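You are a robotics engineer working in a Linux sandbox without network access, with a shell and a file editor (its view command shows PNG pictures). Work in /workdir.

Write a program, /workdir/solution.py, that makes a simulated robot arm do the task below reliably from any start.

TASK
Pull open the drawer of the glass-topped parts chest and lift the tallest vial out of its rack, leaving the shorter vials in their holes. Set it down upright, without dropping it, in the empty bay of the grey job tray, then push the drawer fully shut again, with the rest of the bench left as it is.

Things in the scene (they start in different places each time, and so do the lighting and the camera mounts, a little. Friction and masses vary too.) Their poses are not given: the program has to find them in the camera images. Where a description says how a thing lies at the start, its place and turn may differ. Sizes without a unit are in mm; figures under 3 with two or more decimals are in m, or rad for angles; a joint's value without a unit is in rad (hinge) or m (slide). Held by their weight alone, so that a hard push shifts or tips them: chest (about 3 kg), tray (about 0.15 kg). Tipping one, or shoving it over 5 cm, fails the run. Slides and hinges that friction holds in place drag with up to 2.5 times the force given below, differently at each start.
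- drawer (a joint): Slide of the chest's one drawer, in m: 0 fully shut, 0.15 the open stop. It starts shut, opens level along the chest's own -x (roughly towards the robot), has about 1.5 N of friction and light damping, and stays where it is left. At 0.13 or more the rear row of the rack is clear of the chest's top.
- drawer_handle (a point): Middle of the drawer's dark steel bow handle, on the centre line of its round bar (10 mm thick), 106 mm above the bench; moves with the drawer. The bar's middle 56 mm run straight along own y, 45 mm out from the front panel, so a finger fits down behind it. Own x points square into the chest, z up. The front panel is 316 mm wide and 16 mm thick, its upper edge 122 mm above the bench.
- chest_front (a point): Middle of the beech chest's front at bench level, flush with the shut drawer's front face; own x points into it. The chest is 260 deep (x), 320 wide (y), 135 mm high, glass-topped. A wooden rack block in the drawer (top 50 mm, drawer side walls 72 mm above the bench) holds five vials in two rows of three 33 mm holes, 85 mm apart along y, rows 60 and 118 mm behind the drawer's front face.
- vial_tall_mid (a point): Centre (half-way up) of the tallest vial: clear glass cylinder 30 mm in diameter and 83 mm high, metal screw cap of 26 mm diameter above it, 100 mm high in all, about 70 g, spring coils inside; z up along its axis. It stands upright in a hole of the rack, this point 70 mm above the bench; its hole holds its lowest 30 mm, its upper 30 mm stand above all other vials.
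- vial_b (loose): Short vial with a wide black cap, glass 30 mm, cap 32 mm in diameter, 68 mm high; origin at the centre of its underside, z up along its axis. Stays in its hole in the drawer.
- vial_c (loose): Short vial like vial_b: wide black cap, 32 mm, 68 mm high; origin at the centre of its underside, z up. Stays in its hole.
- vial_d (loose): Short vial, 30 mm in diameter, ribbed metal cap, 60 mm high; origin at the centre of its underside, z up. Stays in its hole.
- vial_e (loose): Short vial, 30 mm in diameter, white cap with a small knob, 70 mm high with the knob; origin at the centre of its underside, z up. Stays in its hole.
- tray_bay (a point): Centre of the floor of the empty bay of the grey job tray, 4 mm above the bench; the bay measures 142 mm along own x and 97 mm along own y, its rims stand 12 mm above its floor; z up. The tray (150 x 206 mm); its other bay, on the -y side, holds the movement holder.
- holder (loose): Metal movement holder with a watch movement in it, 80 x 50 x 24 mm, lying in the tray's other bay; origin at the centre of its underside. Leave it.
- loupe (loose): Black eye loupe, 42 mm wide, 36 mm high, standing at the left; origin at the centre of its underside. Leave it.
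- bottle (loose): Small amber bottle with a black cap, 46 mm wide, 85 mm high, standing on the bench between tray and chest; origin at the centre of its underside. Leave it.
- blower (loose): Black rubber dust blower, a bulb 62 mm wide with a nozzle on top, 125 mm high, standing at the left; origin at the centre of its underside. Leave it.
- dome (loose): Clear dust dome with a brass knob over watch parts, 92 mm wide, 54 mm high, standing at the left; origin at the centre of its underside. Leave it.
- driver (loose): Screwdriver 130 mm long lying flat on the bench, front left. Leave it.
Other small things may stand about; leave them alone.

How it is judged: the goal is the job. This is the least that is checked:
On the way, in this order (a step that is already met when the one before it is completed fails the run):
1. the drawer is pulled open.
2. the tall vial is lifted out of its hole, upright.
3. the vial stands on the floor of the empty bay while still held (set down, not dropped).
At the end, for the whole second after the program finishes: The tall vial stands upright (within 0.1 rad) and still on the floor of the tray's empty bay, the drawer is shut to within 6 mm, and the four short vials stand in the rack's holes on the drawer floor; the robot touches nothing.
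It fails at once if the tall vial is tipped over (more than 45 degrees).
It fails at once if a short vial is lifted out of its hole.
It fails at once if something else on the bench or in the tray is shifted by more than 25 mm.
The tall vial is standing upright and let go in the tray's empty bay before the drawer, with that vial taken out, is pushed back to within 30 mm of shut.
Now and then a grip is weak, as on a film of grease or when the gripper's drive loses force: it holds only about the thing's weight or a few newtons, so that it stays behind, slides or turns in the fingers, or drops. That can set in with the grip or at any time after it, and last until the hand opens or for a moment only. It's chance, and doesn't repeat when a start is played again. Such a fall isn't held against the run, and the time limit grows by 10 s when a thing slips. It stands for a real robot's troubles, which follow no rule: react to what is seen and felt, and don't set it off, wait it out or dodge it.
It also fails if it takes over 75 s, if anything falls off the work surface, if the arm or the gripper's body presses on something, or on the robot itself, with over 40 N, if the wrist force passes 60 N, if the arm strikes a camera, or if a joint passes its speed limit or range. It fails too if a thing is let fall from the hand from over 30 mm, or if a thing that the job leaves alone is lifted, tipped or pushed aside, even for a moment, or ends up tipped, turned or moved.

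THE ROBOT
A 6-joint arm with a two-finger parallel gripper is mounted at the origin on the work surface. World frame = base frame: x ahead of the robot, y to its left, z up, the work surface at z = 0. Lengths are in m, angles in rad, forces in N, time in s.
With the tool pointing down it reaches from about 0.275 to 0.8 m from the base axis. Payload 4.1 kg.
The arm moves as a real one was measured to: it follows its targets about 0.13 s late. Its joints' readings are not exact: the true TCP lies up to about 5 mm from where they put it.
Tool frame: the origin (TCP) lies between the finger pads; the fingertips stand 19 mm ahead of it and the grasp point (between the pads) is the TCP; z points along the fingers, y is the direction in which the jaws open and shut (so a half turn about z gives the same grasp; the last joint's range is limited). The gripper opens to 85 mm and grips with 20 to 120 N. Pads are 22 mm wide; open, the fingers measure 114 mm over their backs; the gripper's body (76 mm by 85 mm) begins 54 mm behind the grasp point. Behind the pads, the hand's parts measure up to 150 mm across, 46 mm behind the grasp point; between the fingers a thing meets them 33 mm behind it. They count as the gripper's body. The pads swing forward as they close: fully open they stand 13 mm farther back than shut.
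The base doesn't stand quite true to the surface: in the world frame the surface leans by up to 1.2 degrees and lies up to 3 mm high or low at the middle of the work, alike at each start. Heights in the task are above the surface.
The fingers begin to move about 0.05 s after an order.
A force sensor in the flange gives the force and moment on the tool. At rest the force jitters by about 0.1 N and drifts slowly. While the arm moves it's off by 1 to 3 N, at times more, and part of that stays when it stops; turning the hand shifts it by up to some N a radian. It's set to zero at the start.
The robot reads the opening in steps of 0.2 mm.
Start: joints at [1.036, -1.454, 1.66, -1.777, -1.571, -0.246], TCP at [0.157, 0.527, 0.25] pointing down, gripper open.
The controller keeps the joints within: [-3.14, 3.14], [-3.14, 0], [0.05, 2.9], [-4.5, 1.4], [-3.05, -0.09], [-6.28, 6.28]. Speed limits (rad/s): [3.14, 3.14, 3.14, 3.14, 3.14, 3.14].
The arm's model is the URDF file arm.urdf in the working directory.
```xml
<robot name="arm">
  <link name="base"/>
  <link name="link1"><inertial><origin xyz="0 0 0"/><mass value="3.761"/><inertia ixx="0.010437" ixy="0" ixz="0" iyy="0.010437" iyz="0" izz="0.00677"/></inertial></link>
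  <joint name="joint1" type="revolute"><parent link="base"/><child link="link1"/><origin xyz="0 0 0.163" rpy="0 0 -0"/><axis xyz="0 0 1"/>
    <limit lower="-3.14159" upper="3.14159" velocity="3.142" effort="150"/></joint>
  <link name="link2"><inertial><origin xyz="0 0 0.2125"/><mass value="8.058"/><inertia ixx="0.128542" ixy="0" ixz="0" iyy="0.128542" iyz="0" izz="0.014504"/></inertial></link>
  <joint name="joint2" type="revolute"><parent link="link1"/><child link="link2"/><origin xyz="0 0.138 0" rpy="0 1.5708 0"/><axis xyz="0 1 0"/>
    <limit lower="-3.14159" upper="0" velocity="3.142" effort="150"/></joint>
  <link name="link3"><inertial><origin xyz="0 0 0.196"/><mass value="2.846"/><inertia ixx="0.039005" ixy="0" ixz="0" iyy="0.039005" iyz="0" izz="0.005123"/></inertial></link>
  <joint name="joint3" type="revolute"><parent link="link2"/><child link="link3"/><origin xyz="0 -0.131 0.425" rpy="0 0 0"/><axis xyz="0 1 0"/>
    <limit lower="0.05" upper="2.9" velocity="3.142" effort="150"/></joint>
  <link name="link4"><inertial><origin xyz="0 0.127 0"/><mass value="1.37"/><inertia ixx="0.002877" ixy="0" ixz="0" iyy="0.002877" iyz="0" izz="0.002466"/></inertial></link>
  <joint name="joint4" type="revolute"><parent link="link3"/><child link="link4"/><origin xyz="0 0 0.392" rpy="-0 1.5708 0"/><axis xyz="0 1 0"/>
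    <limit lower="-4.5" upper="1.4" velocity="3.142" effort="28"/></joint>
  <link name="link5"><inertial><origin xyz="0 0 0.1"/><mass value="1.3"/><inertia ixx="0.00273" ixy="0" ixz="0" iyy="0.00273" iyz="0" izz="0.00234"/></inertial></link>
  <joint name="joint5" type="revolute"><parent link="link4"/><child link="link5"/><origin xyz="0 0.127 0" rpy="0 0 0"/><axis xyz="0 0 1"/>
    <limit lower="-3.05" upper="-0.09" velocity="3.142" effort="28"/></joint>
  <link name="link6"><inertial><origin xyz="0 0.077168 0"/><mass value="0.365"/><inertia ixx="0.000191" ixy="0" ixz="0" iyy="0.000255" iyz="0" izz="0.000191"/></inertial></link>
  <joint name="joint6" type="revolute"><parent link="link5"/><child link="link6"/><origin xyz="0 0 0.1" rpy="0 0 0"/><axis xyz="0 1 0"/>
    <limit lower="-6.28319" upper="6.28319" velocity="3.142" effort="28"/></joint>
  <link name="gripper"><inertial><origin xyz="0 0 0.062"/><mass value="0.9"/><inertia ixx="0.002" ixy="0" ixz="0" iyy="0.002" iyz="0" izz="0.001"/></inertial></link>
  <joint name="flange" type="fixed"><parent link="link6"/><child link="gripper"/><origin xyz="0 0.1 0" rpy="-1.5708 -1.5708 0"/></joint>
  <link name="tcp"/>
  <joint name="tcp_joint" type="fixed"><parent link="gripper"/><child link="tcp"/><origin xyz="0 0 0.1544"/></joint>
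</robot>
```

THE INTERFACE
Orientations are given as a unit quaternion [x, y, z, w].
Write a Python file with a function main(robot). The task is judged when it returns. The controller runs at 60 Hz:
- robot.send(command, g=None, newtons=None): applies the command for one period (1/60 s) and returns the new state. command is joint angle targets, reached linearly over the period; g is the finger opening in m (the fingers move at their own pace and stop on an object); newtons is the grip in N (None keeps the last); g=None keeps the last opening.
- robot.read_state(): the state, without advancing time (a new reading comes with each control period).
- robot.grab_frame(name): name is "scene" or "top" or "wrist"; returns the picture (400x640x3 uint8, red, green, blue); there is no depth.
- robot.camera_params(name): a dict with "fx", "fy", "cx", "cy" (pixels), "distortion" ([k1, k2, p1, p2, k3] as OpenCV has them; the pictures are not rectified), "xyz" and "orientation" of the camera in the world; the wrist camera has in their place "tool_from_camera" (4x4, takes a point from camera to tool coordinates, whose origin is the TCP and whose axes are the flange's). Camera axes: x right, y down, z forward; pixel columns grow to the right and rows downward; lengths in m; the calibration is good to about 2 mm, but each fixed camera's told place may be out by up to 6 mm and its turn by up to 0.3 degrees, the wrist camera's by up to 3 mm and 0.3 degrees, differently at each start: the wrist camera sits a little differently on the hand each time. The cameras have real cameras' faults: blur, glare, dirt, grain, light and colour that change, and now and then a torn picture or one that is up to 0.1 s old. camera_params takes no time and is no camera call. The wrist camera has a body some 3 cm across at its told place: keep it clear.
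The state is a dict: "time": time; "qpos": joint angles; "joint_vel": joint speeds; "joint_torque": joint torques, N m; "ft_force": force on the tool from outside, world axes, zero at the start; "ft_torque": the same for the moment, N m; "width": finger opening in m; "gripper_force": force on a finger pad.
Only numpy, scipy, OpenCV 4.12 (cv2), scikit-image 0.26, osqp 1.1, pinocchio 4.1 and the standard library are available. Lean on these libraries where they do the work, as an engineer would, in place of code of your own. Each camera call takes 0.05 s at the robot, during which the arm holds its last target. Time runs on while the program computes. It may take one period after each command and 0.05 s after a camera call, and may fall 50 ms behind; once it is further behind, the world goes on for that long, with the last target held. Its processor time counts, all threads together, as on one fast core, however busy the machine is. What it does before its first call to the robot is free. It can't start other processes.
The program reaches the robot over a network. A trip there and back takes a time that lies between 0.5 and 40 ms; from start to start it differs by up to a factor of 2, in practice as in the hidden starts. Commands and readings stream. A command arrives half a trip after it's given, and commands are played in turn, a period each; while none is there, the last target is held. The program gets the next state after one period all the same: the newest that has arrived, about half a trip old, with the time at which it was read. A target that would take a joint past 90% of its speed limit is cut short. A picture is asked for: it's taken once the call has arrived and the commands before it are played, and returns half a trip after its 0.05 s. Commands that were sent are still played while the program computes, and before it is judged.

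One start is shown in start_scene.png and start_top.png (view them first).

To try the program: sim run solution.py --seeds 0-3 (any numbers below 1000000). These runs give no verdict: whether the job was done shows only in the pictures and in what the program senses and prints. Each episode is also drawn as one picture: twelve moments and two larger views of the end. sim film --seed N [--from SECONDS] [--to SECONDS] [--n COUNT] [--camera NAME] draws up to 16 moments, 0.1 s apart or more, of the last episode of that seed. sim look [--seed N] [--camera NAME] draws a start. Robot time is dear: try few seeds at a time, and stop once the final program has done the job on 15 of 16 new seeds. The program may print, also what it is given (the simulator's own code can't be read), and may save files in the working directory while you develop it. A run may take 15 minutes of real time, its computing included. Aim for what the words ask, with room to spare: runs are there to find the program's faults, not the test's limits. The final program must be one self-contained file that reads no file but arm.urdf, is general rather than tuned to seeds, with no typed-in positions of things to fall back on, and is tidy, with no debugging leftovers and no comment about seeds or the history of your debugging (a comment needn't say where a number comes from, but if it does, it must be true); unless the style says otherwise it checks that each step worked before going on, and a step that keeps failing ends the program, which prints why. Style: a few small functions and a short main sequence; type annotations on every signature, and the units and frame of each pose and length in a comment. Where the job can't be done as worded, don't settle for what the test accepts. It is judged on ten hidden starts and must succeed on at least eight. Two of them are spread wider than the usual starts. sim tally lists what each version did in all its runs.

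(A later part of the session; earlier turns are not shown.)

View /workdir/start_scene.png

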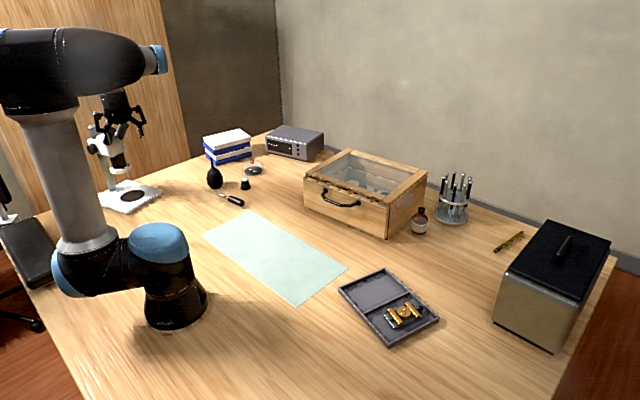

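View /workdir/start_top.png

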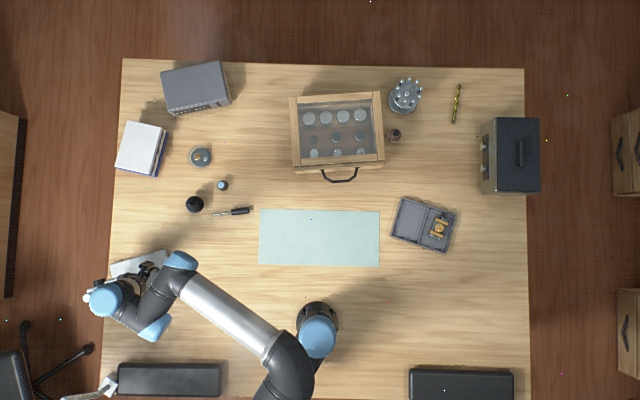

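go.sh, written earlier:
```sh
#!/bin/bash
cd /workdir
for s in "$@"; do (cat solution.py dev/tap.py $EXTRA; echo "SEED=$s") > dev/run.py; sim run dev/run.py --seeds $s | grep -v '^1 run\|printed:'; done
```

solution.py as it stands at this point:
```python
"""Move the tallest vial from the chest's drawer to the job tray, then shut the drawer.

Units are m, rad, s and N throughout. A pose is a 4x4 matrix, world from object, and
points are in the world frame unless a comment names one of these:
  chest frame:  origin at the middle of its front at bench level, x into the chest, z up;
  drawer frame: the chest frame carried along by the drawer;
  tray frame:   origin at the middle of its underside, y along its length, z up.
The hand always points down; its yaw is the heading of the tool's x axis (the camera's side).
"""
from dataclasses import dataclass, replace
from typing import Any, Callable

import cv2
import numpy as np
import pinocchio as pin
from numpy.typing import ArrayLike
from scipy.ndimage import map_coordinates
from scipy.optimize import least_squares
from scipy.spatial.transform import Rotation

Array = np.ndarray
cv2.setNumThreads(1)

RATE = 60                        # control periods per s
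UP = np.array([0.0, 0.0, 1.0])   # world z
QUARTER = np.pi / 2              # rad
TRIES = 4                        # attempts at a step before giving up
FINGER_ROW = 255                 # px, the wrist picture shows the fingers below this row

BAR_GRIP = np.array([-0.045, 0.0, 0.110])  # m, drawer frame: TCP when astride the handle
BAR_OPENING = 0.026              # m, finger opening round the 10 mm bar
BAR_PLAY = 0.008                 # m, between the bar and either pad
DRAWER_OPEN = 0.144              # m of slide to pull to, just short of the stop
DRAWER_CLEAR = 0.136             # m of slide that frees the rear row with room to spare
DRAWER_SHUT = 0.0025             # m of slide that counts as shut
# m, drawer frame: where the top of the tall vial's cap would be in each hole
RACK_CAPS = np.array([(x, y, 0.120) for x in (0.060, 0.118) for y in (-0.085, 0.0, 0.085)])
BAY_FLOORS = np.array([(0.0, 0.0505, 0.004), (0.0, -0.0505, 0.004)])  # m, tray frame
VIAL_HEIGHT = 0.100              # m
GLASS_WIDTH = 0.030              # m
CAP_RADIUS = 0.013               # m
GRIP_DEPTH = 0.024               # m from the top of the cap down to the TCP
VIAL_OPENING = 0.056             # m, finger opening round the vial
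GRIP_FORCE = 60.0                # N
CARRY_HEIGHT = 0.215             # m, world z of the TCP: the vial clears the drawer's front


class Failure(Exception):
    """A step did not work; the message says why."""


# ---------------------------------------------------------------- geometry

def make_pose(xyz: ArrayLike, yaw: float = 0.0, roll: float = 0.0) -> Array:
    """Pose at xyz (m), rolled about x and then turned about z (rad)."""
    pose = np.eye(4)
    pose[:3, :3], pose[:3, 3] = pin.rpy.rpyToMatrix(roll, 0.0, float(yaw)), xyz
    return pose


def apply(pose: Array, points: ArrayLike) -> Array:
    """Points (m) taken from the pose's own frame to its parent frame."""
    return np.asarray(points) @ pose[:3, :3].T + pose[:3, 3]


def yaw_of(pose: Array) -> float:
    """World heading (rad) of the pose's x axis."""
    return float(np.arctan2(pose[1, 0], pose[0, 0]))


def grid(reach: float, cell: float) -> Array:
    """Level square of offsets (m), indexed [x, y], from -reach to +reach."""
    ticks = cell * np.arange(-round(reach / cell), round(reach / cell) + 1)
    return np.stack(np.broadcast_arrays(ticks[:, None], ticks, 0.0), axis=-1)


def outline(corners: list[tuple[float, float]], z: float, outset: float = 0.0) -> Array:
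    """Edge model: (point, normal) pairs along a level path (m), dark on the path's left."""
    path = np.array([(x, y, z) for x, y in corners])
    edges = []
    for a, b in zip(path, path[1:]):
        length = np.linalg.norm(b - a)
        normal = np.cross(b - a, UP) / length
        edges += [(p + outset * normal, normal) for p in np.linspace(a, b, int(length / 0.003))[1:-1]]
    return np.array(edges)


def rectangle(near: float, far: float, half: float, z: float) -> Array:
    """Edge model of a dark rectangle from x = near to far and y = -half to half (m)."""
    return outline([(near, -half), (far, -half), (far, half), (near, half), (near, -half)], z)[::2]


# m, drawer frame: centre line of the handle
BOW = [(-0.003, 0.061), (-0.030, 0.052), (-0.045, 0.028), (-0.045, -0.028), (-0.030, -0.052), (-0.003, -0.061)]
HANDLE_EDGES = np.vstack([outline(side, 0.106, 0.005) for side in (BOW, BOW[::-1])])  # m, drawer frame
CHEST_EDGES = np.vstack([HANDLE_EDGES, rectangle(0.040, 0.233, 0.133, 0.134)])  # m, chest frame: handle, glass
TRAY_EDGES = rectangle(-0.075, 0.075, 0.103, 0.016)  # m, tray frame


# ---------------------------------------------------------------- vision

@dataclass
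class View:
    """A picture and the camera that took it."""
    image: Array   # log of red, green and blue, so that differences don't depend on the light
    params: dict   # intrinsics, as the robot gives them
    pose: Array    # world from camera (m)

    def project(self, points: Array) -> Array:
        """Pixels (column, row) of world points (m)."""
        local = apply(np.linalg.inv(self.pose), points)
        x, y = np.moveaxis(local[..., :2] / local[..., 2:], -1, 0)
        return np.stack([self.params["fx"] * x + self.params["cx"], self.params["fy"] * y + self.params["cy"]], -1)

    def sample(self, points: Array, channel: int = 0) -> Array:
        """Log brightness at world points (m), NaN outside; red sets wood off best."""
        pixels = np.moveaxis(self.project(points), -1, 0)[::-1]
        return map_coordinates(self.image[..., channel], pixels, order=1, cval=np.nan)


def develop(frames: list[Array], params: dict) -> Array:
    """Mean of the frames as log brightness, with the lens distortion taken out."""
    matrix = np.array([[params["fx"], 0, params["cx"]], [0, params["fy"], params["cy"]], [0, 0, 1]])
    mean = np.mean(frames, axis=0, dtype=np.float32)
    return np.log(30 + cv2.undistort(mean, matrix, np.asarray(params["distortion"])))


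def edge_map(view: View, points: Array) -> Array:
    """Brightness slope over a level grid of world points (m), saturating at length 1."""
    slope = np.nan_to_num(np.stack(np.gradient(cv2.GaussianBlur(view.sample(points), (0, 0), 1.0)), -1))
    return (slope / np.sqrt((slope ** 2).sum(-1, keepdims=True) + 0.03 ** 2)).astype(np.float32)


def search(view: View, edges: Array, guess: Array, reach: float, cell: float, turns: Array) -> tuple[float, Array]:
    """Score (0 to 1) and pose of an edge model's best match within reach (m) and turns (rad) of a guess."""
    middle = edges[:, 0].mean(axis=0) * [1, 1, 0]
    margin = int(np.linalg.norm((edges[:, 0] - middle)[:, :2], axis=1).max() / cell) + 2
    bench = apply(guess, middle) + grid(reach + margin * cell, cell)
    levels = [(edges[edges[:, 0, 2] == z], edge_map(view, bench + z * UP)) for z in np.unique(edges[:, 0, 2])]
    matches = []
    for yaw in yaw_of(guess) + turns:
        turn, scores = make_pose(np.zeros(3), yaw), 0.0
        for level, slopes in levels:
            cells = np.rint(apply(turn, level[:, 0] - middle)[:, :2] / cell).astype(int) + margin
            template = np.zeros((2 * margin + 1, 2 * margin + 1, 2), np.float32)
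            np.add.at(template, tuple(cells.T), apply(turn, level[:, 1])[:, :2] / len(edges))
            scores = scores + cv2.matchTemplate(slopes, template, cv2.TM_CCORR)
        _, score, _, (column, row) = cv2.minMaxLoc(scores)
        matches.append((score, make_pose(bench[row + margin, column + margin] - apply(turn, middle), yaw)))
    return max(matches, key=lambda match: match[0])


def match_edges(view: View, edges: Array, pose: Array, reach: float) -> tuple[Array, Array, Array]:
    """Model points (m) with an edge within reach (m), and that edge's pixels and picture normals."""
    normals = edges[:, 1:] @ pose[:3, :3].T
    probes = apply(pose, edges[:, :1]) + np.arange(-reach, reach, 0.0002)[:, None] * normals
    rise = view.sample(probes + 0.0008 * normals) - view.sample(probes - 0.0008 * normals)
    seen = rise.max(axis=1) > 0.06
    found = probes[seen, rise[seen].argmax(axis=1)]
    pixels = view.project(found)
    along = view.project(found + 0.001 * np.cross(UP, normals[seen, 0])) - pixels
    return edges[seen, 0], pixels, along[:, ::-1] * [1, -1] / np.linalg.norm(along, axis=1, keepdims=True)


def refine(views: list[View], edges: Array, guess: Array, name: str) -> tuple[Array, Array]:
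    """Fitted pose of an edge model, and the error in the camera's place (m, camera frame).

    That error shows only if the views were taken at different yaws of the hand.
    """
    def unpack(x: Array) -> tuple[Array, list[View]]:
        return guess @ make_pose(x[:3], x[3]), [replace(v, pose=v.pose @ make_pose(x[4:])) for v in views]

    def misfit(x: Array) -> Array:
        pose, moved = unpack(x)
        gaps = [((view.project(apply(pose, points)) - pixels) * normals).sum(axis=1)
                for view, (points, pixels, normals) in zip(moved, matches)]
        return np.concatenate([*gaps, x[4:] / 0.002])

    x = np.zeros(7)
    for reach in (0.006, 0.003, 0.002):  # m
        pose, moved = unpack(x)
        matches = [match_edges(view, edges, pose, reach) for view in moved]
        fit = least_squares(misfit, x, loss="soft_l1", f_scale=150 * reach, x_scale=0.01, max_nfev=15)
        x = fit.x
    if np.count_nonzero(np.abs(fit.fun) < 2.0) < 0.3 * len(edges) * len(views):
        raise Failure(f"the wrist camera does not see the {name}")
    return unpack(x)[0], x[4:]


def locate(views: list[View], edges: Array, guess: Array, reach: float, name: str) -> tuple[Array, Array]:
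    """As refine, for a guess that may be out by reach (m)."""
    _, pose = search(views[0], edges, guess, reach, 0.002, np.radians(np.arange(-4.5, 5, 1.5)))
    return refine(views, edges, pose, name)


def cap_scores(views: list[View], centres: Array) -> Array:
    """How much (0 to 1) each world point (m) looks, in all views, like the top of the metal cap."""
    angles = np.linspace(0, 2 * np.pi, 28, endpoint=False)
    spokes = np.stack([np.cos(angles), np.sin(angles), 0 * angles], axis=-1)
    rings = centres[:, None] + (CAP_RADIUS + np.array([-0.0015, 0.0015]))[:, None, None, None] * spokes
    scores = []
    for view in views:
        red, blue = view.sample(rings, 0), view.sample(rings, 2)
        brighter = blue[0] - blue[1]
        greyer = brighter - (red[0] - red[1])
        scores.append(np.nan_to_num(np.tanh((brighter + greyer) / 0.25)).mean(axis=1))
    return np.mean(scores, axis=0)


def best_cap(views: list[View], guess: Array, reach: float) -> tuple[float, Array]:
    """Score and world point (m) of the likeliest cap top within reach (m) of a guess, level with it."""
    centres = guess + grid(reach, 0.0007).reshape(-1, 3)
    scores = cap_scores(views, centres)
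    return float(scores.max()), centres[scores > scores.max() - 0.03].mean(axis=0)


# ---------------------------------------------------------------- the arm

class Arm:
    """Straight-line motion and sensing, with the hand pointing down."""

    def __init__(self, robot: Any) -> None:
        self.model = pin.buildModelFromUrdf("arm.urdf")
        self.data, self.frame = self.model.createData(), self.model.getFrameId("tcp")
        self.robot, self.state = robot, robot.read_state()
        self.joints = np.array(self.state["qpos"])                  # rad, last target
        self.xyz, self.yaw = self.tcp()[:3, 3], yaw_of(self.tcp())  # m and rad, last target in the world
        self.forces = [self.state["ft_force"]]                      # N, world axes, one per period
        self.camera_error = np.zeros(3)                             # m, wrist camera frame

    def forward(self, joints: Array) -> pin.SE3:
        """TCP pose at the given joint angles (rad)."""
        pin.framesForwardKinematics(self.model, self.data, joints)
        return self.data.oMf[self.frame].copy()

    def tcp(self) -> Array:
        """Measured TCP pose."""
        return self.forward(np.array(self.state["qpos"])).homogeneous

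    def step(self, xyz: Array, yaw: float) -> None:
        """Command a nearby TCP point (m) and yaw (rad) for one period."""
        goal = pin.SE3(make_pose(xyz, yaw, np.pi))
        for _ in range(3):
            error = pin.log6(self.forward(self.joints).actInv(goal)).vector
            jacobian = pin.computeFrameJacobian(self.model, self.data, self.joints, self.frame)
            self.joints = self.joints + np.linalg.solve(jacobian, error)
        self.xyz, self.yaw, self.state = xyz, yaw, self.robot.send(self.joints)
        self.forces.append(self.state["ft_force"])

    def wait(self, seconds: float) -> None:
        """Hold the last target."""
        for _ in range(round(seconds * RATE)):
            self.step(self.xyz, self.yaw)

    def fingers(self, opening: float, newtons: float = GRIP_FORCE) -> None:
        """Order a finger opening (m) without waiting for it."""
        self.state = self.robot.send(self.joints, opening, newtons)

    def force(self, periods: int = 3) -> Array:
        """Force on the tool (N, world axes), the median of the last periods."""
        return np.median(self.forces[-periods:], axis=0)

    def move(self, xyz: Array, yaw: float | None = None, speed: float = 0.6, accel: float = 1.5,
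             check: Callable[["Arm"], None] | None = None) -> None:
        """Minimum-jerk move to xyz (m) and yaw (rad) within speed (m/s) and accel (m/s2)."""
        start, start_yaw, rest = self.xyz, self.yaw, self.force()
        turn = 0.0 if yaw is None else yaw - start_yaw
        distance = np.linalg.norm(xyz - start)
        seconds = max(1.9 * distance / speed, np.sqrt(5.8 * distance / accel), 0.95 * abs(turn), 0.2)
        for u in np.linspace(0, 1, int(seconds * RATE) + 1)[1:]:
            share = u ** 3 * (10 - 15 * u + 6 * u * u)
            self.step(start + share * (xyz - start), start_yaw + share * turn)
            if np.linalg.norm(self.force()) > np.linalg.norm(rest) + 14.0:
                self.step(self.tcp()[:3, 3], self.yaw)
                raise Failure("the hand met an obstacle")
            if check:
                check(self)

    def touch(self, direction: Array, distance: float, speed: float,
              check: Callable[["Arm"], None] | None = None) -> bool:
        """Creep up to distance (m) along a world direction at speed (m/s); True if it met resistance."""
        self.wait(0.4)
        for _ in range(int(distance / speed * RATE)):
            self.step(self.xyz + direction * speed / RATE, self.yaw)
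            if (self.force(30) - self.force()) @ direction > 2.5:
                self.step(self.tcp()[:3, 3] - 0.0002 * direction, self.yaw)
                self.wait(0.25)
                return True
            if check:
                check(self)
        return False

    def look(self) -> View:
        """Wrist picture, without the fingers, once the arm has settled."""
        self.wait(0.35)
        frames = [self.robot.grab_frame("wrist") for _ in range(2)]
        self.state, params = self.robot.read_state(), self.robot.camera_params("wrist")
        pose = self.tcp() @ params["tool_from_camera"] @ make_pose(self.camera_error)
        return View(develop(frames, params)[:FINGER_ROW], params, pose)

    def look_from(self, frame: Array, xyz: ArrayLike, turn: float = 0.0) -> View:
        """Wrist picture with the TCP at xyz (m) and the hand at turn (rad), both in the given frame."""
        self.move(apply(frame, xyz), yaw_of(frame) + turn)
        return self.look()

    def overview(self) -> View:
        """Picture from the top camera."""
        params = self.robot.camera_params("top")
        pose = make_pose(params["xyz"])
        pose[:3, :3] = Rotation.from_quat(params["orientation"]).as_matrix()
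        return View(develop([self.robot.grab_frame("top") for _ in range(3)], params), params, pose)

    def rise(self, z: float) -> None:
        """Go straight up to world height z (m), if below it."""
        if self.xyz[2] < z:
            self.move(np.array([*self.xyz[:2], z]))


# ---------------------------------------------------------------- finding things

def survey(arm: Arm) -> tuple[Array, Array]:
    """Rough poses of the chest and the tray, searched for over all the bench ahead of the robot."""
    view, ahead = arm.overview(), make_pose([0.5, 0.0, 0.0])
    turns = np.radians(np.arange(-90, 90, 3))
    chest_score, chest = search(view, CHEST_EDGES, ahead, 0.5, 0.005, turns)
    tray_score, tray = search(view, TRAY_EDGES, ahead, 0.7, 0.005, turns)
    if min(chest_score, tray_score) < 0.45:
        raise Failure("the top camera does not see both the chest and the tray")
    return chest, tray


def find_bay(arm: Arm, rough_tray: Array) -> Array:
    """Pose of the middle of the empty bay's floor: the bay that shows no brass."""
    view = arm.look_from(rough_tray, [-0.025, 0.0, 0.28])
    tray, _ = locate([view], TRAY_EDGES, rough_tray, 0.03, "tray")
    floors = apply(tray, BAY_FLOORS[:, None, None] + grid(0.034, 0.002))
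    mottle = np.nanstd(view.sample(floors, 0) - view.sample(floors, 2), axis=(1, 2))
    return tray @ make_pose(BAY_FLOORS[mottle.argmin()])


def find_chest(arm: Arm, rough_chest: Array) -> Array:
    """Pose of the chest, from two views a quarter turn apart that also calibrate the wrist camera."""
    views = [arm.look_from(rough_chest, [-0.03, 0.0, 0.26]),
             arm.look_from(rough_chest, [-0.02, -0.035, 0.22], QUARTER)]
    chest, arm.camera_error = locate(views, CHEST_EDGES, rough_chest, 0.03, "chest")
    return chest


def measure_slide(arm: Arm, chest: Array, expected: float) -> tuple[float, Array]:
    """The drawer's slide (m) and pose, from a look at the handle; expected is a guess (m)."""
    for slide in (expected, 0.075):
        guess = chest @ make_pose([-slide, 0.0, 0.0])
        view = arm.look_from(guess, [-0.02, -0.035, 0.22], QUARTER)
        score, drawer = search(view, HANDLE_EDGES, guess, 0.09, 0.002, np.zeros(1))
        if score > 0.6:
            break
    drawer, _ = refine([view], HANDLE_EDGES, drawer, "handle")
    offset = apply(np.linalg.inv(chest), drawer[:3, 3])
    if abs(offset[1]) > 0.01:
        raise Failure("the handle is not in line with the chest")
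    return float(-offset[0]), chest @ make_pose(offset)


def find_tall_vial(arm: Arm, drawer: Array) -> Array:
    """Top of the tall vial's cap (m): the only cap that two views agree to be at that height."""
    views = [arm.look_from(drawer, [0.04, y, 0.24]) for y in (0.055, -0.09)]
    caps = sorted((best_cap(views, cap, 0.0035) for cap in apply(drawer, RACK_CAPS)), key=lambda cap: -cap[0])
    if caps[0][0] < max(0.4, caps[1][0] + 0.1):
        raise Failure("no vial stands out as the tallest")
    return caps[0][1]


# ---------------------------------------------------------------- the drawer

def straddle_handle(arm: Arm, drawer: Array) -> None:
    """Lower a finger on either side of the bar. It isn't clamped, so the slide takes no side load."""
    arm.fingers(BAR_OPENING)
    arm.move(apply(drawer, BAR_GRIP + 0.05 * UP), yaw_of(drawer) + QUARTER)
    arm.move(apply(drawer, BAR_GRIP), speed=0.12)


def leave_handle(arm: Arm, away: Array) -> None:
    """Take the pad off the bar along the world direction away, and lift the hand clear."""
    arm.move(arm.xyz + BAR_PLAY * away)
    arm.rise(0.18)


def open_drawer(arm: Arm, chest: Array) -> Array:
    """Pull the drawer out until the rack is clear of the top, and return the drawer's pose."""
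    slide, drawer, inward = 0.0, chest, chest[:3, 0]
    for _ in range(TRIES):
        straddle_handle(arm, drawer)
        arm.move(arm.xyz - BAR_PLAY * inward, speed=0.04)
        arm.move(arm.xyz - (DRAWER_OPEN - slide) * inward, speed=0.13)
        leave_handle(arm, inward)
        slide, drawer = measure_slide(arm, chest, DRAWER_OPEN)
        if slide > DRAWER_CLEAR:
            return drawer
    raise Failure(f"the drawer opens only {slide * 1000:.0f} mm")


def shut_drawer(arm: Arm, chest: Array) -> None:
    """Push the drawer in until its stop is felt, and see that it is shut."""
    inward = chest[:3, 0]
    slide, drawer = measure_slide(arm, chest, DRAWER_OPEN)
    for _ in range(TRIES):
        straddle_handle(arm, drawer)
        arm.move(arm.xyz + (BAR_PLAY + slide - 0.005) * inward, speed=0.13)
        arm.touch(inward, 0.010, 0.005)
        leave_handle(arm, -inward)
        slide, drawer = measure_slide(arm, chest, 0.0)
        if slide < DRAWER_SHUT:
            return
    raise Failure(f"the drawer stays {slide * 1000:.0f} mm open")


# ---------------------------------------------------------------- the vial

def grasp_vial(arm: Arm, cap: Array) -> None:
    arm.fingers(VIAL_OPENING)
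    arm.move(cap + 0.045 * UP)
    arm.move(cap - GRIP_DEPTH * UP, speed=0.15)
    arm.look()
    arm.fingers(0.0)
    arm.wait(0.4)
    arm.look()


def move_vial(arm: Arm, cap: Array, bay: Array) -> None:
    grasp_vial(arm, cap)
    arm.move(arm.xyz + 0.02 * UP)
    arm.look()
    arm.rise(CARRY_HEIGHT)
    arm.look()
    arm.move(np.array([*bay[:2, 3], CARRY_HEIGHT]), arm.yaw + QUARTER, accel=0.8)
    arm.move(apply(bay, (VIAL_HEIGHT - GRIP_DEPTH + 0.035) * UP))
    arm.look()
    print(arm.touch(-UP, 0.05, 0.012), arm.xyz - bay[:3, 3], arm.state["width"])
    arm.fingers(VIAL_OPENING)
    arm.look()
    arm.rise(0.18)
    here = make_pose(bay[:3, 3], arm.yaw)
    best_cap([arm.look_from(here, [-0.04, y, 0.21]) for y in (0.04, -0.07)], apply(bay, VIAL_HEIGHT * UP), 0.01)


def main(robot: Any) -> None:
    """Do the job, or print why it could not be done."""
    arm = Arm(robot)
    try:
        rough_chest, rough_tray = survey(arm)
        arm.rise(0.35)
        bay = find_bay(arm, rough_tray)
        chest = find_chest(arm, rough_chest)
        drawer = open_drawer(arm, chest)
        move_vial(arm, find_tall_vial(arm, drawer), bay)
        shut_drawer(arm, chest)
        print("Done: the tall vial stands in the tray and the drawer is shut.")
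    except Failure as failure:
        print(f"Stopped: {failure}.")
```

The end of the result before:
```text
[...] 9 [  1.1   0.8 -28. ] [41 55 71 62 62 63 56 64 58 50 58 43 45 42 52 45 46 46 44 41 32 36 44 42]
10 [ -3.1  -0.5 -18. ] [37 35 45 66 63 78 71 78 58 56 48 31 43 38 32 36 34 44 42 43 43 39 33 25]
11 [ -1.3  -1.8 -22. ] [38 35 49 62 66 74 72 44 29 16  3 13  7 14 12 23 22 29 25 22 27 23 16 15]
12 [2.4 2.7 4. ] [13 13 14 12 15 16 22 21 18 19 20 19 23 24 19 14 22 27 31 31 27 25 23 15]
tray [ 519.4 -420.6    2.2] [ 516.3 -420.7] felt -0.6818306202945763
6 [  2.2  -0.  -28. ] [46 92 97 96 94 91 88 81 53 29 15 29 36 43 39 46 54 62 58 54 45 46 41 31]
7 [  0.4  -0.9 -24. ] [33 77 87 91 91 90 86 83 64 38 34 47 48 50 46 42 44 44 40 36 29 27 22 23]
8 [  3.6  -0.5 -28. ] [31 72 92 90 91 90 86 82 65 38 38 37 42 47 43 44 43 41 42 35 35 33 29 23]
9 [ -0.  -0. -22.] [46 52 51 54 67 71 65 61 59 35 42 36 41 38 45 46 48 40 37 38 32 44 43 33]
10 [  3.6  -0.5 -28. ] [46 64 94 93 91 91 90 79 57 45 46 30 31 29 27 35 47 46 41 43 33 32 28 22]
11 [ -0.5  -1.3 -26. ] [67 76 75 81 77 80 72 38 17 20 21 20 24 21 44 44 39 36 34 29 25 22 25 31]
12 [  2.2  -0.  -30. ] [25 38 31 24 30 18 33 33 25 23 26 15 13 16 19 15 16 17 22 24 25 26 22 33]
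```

```bash
cd /workdir; cat > dev/e1.py <<'E'
s=open('solution.py').read()
def rep(a,b):
    global s
    assert s.count(a)==1,(s.count(a),a); s=s.replace(a,b)
def between(a,b,new):
    global s
    i=s.index(a);j=s.index(b,i);s=s[:i]+new+s[j:]
rep('''below this row
''','''below this row

# Tints: weights on the logs of red, green and blue that make a material stand out
RED = (1.0, 0.0, 0.0)            # wood against anything darker
WOOD = (2.5, 0.0, -1.8)          # wood against grey
METAL = (-1.0, 0.0, 2.0)         # metal against wood, or against darker grey
''')
rep("CARRY_HEIGHT = 0.215             # m, world z of the TCP: the vial clears the drawer's front","CARRY_HEIGHT = 0.250             # m, world z of the TCP: even a sagging vial clears the chest")
rep("image: Array   # log of red, green and blue, so that differences don't depend on the light","image: Array   # log brightness in one tint, so that differences don't depend on the light")
between('    def sample(','def edge_map','''    def sample(self, points: Array) -> Array:
        """Log brightness at world points (m), NaN outside the picture."""
        pixels = np.moveaxis(self.project(points), -1, 0)[::-1]
        return map_coordinates(self.image, pixels, order=1, cval=np.nan)


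def develop(frames: list[Array], params: dict, tint: tuple) -> Array:
    """Mean of the frames as log brightness in a tint, with the lens distortion taken out."""
    matrix = np.array([[params["fx"], 0, params["cx"]], [0, params["fy"], params["cy"]], [0, 0, 1]])
    image = np.log(30 + np.mean(frames, axis=0, dtype=np.float32)) @ np.float32(tint)
    return cv2.undistort(image, matrix, np.asarray(params["distortion"]))


''')
between('    scores = []\n    for view in views:','def best_cap','''    contrasts = [np.subtract(*view.sample(rings)) for view in views]
    return np.nan_to_num(np.tanh(np.array(contrasts) / 0.25)).mean(axis=(0, 2))


''')
between('    def look(self)','    def overview','''    def look(self, tint: tuple, rows: int | None = FINGER_ROW) -> View:
        """The top rows of the wrist picture, once the arm has settled."""
        self.wait(0.35)
        frames = [self.robot.grab_frame("wrist") for _ in range(2)]
        self.state, params = self.robot.read_state(), self.robot.camera_params("wrist")
        pose = self.tcp() @ params["tool_from_camera"] @ make_pose(self.camera_error)
        return View(develop(frames, params, tint)[:rows], params, pose)

    def look_from(self, frame: Array, xyz: ArrayLike, turn: float = 0.0, tint: tuple = RED) -> View:
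        """Wrist picture with the TCP at xyz (m) and the hand at turn (rad), both in the given frame."""
        self.move(apply(frame, xyz), yaw_of(frame) + turn)
        return self.look(tint)

''')
rep("for _ in range(3)], params), params, pose)","for _ in range(3)], params, RED), params, pose)")
rep("[-0.025, 0.0, 0.28])","[-0.025, 0.0, 0.28], tint=WOOD)")
rep("view.sample(floors, 0) - view.sample(floors, 2)","view.sample(floors)")
rep("[0.04, y, 0.24])","[0.04, y, 0.24], tint=METAL)")
rep("0.95 * abs(turn)","1.0 * abs(turn)")
rep("speed: float = 0.6","speed: float = 0.5")
between('def grasp_vial','def main','''class Slip(Failure):
    """The vial is no longer firmly in the hand."""


def check_held(arm: Arm) -> None:
    """Raise Slip if the fingers have closed past the vial."""
    if arm.state["width"] < 0.020:
        raise Slip("the vial is not between the fingers")


def measure_sag(arm: Arm, cap: Array) -> float:
    """How far (m) the cap in the hand is seen to be below the world point (m) where it should be."""
    sags = np.arange(-0.002, 0.030, 0.0005)
    scores = cap_scores([arm.look(METAL, None)], cap - sags[:, None] * UP)
    print((scores[::2] * 100).astype(int))
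    return float(sags[np.argmax(scores - 0.15 * (sags > 0.004))])


def release(arm: Arm) -> None:
    """Let go and lift the hand clear."""
    arm.fingers(VIAL_OPENING)
    arm.wait(0.4)
    arm.rise(0.19)


def pick_up(arm: Arm, cap: Array) -> None:
    """Grip the vial whose cap's top is at cap (m), and see that it comes along on a short lift."""
    arm.fingers(VIAL_OPENING)
    arm.move(np.array([*cap[:2], max(cap[2] + 0.045, 0.17)]))
    arm.move(cap - GRIP_DEPTH * UP, speed=0.15)
    arm.wait(0.15)
    arm.fingers(0.0)
    _, seen = best_cap([arm.look(METAL, None)], cap, 0.005)
    check_held(arm)
    arm.move(arm.xyz + 0.018 * UP)
    if measure_sag(arm, seen + 0.018 * UP) > 0.004 or arm.state["gripper_force"] < GRIP_FORCE / 3:
        arm.touch(-UP, 0.018, 0.012)
        raise Slip("the grip is weak")


def set_down(arm: Arm, bay: Array, yaw: float) -> None:
    """Carry the vial over the bay, turning the hand to yaw (rad), and lower it until the floor is felt."""
    arm.move(np.array([*arm.xyz[:2], CARRY_HEIGHT]), check=check_held)
    arm.move(np.array([*bay[:2, 3], CARRY_HEIGHT]), yaw, accel=0.8, check=check_held)
    arm.move(apply(bay, (VIAL_HEIGHT - GRIP_DEPTH + 0.038) * UP), check=check_held)
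    if not arm.touch(-UP, 0.05, 0.012, check_held):
        raise Slip("the floor was not felt")


def find_vial_near(arm: Arm, guess: Array) -> tuple:
    here = make_pose(guess * [1, 1, 0], arm.yaw)
    return best_cap([arm.look_from(here, [-0.04, y, 0.24], tint=METAL) for y in (0.04, -0.07)], guess, 0.01)


def move_vial(arm: Arm, drawer: Array, bay: Array) -> None:
    for _ in range(TRIES):
        try:
            pick_up(arm, find_tall_vial(arm, drawer))
            set_down(arm, bay, yaw_of(drawer) + QUARTER)
            print("floor", (arm.xyz - bay[:3, 3]) * 1e3)
            release(arm)
            find_vial_near(arm, apply(bay, VIAL_HEIGHT * UP))
            return
        except Slip as slip:
            print("SLIP", slip, arm.state["time"])
            release(arm)


''')
rep("move_vial(arm, find_tall_vial(arm, drawer), bay)","move_vial(arm, drawer, bay)")
open('solution.py','w').write(s)
E
python3 dev/e1.py; dev/go.sh 18 20 23 33 34 37 38 39 45 47
```

```text
seed 18: ran (41.88 s, 1.34 s of it while the program computed)
  peaks (forces smoothed over 0.04 s; joint_speed as a share of its limit): {'wrist_N': 11.22, 'joint_speed': 0.78}
    5.8 find_bay [ 495.  -284.1    1.3] 1.9deg 
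    10.0 find_chest [530.9 104.9   4. ] 7.0deg [-0.6 -3.4 -0.2]
    15.5 measure_slide 0.1435 | [388.6  87.1   4.2] 7.0deg 
    0.09 0.20 0.15 0.93 0.24 0.31 18.8 find_tall_vial [515.9  17.6 124.2] 
    0.76 [ 31  60  62  58  66  55  40  38  39  43  37  11  11  -7  -5  -8 -10   1  14  26  23  28  31  24  23  13  11   5   6  12  23  31]
    21.6 measure_sag -0.0005 
    28.3 touch True 
    floor [ 0.  -0.1 81.8]
    0.50 31.3 find_vial_near 0.4988 | [ 496.4 -284.1  101.3] 
    33.4 measure_slide 0.1435 | [388.6  87.1   4. ] 7.0deg 
    38.9 touch True 
    40.4 measure_slide 0.0001 | [530.9 104.9   3.8] 7.0deg 
    Done: the tall vial stands in the tray and the drawer is shut.
seed 18 drawn, picture: /workdir/pics/film_9_18.png
seed 20: ran (40.03 s, 1.32 s of it while the program computed)
  peaks (forces smoothed over 0.04 s; joint_speed as a share of its limit): {'wrist_N': 10.67, 'joint_speed': 0.68}
    5.9 find_bay [ 567.1 -268.8  -12.1] -12.0deg 
    9.5 find_chest [558.3 -13.7   2.9] 16.8deg [ 0.  -1.7 -0.2]
    15.1 measure_slide 0.1435 | [420.9 -54.9   2.9] 16.8deg 
    0.97 0.23 0.21 0.47 0.25 0.17 18.4 find_tall_vial [ 502.7 -119.2  122.9] 
    0.98 [ 81  91  97  93  74  58  44  46  30  33   6  -6  -5 -12  -7   0   2  29  32  49  38  40  37  44  30  21  26  24  11  12  26  23]
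    21.2 measure_sag 0.0000 
    26.8 touch True 
    floor [ 0.  -0.1 94.7]
    0.53 29.9 find_vial_near 0.5285 | [ 568.9 -270.6   87.9] 
    31.5 measure_slide 0.1434 | [420.9 -54.8   2.9] 16.8deg 
    37.0 touch True 
    38.5 measure_slide 0.0000 | [558.3 -13.7   3.1] 16.8deg 
    Done: the tall vial stands in the tray and the drawer is shut.
seed 20 drawn, picture: /workdir/pics/film_10_20.png
seed 23: ran (42.08 s, 1.42 s of it while the program computed)
  peaks (forces smoothed over 0.04 s; joint_speed as a share of its limit): {'wrist_N': 8.48, 'joint_speed': 0.76}
    6.1 find_bay [ 532.5 -318.3  -10.6] 15.3deg 
    10.2 find_chest [612.9  31.1   4.2] -29.6deg [-0.8 -2.3 -0.2]
    15.8 measure_slide 0.1436 | [487.9 101.7   5. ] -29.6deg 
    0.15 0.21 0.97 0.44 0.16 0.11 19.0 find_tall_vial [581.7 145.6 125. ] 
    0.98 [ 88  93  97  91  80  73  61  41  34  25   6  -6 -11 -10 -12  -6   7  30  40  45  42  39  33  28  24  17  12   8  15  14  25  28]
    22.1 measure_sag 0.0000 
    28.1 touch True 
    floor [-0.  -0.  93.6]
    0.49 31.1 find_vial_near 0.4869 | [ 533.3 -322.2   89.4] 
    33.4 measure_slide 0.1436 | [488.  101.8   5.1] -29.6deg 
    39.0 touch True 
    40.6 measure_slide 0.0000 | [613.   31.3   4.8] -29.6deg 
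    Done: the tall vial stands in the tray and the drawer is shut.
seed 23 drawn, picture: /workdir/pics/film_11_23.png
seed 33: ran (43.19 s, 1.35 s of it while the program computed)
  peaks (forces smoothed over 0.04 s; joint_speed as a share of its limit): {'wrist_N': 10.37, 'joint_speed': 0.76}
    6.0 find_bay [ 437.5 -343.4   -9.1] 11.8deg 
    10.4 find_chest [521.4  95.1   3.1] -26.2deg [-0.3  1.5  0.2]
    16.0 measure_slide 0.1434 | [392.4 157.9   2.8] -26.2deg 
    0.13 0.32 0.96 0.41 0.19 0.05 19.2 find_tall_vial [483.6 208.2 122.8] 
    0.95 [ 52  77  95  97  94  89  68  64  60  60  43  25   4  -9 -10 -20 -19 -12   4  10  29  28  30  30  17  13  14   8   2   8  12  11]
    22.4 measure_sag 0.0010 
    28.9 touch True 
    floor [-0.  -0.1 89.4]
    0.59 32.0 find_vial_near 0.5905 | [ 436.5 -344.8   90.9] 
    34.6 measure_slide 0.1434 | [392.5 157.9   2.7] -26.2deg 
    40.2 touch True 
    41.7 measure_slide 0.0001 | [521.3  95.1   2.6] -26.2deg 
    Done: the tall vial stands in the tray and the drawer is shut.
seed 33 drawn, picture: /workdir/pics/film_12_33.png
seed 34: ran (43.61 s, 1.32 s of it while the program computed)
  peaks (forces smoothed over 0.04 s; joint_speed as a share of its limit): {'wrist_N': 8.96, 'joint_speed': 0.74}
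    6.2 find_bay [ 523.1 -373.1   -5.1] 5.7deg 
    10.9 find_chest [468.6 132.    2.9] -1.0deg [ 0.6 -3.1 -0.2]
    16.4 measure_slide 0.1437 | [324.9 134.6   3.3] -1.0deg 
    0.07 0.12 0.18 0.40 0.99 0.19 19.7 find_tall_vial [442.9 132.1 123.3] 
    0.80 [59 79 92 70 80 58 50 41 43 37 30 16  9  1 -2  0 -6 -4 19 38 29 42 38 32 26 16 25 24 18 12 16 24]
    22.7 measure_sag 0.0000 
    29.3 touch True 
    floor [-0.  -0.1 86.4]
    0.61 32.3 find_vial_near 0.6065 | [ 521.7 -375.    94.9] 
    35.0 measure_slide 0.1437 | [324.9 134.6   3.4] -1.0deg 
    40.6 touch True 
    42.1 measure_slide 0.0001 | [468.5 132.    2.9] -1.0deg 
    Done: the tall vial stands in the tray and the drawer is shut.
seed 34 drawn, picture: /workdir/pics/film_13_34.png
seed 37: ran (41.13 s, 1.32 s of it while the program computed)
  peaks (forces smoothed over 0.04 s; joint_speed as a share of its limit): {'wrist_N': 14.12, 'joint_speed': 0.77}
    5.5 find_bay [ 389.3 -239.    -2.8] -13.2deg 
    9.4 find_chest [491.5  55.5   1.1] -14.8deg [ 0.2 -1.6 -0.2]
    14.9 measure_slide 0.1436 | [352.6  91.9   1.3] -14.8deg 
    0.04 0.16 0.29 0.98 0.20 0.02 18.2 find_tall_vial [445.3 -19.4 121.3] 
    0.81 [ 66  75  67  77  58  44  41  34  36  30  15  12  -7 -15 -19 -13  -1  16  26  26  28  34  35  27  16  18  11  15  17  25  32  34]
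    21.1 measure_sag 0.0010 
    27.6 touch True 
    floor [ 0.  -0.1 83.4]
    0.75 30.7 find_vial_near 0.7519 | [ 388.6 -240.1   97.2] 
    32.6 measure_slide 0.1436 | [352.6  92.    1.2] -14.8deg 
    38.1 touch True 
    39.7 measure_slide -0.0000 | [491.5  55.5   0.7] -14.8deg 
    Done: the tall vial stands in the tray and the drawer is shut.
seed 37 drawn, picture: /workdir/pics/film_14_37.png
seed 38: ran (41.33 s, 1.32 s of it while the program computed)
  peaks (forces smoothed over 0.04 s; joint_speed as a share of its limit): {'wrist_N': 14.02, 'joint_speed': 0.81}
    5.8 find_bay [ 461.2 -294.5   -0.5] -7.1deg 
    9.7 find_chest [495.1  49.1   3.2] 31.1deg [-0.6 -3.1 -0.2]
    15.3 measure_slide 0.1433 | [372.6 -25.3   2.3] 31.1deg 
    0.28 0.27 0.17 0.39 0.97 0.15 18.5 find_tall_vial [473.4  35.4 122.3] 
    0.83 [ 42  60  82  60  53  51  37  34  12   3  -3 -11 -12  -9   0  16  29  41  40  34  34  43  35  10   5   2  -5  -3  -1   3  19  16]
    21.6 measure_sag 0.0000 
    28.2 touch True 
    floor [ 0.1 -0.1 81.6]
    0.63 31.3 find_vial_near 0.6293 | [ 460.7 -295.6   99.5] 
    32.8 measure_slide 0.1433 | [372.6 -25.4   2.2] 31.1deg 
    38.3 touch True 
    39.8 measure_slide 0.0000 | [495.   49.    3.1] 31.1deg 
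    Done: the tall vial stands in the tray and the drawer is shut.
seed 38 drawn, picture: /workdir/pics/film_15_38.png
seed 39: ran (50.13 s, 1.35 s of it while the program computed)
  peaks (forces smoothed over 0.04 s; joint_speed as a share of its limit): {'wrist_N': 8.36, 'joint_speed': 0.71}
    6.2 find_bay [ 552.5 -356.6  -10.4] -3.7deg 
    10.3 find_chest [501.1   7.3   1.8] -18.2deg [-1.3 -0.5 -0.1]
    15.8 measure_slide 0.1435 | [364.8  52.2   2.8] -18.2deg 
    0.13 0.99 0.30 0.44 0.15 0.18 19.1 find_tall_vial [421.5  33.1 122.8] 
    0.77 [ 79  67  71  68  65  51  43  37  25  14  14  -1  -6  -4 -13  -3   3  13  23  25  28  35  29  17  13  10  15  13  20  25  19  19]
    22.0 measure_sag -0.0020 
    24.1 touch False 
    SLIP the grip is weak 24.05
    0.12 0.99 0.29 0.46 0.17 0.17 27.2 find_tall_vial [421.5  32.4 122.8] 
    0.77 [ 45  47  76  75  73  58  52  39  34  38  35  32  23  15  -2  -6  -7 -10  -3   8  18  19  25  33  38  36  32  22  11  11  14  15]
    30.1 measure_sag 0.0000 
    36.1 touch True 
    floor [-0.  -0.1 91.8]
    0.57 39.1 find_vial_near 0.5689 | [ 550.4 -358.    89.6] 
    41.6 measure_slide 0.1434 | [364.9  52.2   2.5] -18.2deg 
    47.1 touch True 
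    48.6 measure_slide -0.0001 | [501.2   7.2   1.8] -18.2deg 
    Done: the tall vial stands in the tray and the drawer is shut.
seed 39 drawn, picture: /workdir/pics/film_16_39.png
seed 45: ran (48.93 s, 1.43 s of it while the program computed)
  peaks (forces smoothed over 0.04 s; joint_speed as a share of its limit): {'wrist_N': 14.45, 'joint_speed': 0.72}
    5.8 find_bay [ 388.9 -270.4   -0.9] -12.6deg 
    9.5 find_chest [515.7 -11.9   0.2] 20.9deg [-0.4 -3.  -0.2]
    15.1 measure_slide 0.1434 | [381.6 -63.    1.1] 20.9deg 
    0.97 0.13 0.09 0.44 0.22 0.16 18.3 find_tall_vial [ 468.2 -120.8  121.1] 
    0.55 [  8   8   7   8   8   9   9   7  10  14  14  14  15  20  19  23  34  41  51  66  69  65  55  40  33  26  24  17   7  -2  -7 -12]
    21.2 measure_sag 0.0180 
    23.2 touch False 
    SLIP the grip is weak 23.1667
    0.98 0.13 0.08 0.43 0.22 0.17 26.5 find_tall_vial [ 468.2 -120.8  121.1] 
    0.53 [ 38  51  53  54  41  29  31  29  25  18  15  -1 -10 -14 -17 -16 -11  -2   6  10  10  13  14  15  15  14  13  13  16  16  17  22]
    29.3 measure_sag -0.0005 
    36.0 touch True 
    floor [ 0.  -0.1 81.7]
    0.69 39.0 find_vial_near 0.6888 | [ 388.6 -271.8   99.1] 
    40.4 measure_slide 0.1434 | [381.6 -63.    1.2] 20.9deg 
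    45.9 touch True 
    47.4 measure_slide -0.0001 | [515.7 -11.9   0.9] 20.9deg 
    Done: the tall vial stands in the tray and the drawer is shut.
seed 45 drawn, picture: /workdir/pics/film_17_45.png
seed 47: ran (42.24 s, 1.33 s of it while the program computed)
  peaks (forces smoothed over 0.04 s; joint_speed as a share of its limit): {'wrist_N': 12.02, 'joint_speed': 0.85}
    5.7 find_bay [ 427.6 -272.     3. ] 2.0deg 
    9.6 find_chest [513.3  31.2   1.1] -35.9deg [-0.6 -0.1 -0. ]
    15.2 measure_slide 0.1436 | [396.9 115.3   2.1] -35.9deg 
    0.16 1.00 0.39 0.45 0.18 0.19 18.4 find_tall_vial [445.8  80.1 122.1] 
    0.91 [57 85 89 88 84 69 53 49 43 30 23  4 -1 -3 -6  1  5  8 30 45 53 49 44 35 26 19 17 14  6 12 20 12]
    21.3 measure_sag 0.0000 
    28.3 touch True 
    floor [ 0.  -0.1 77.8]
    0.89 31.4 find_vial_near 0.8878 | [ 426.9 -272.7  103. ] 
    33.6 measure_slide 0.1436 | [396.9 115.3   2. ] -35.9deg 
    39.2 touch True 
    40.8 measure_slide -0.0001 | [513.3  31.1   0.8] -35.9deg 
    Done: the tall vial stands in the tray and the drawer is shut.
seed 47 drawn, picture: /workdir/pics/film_18_47.png
```

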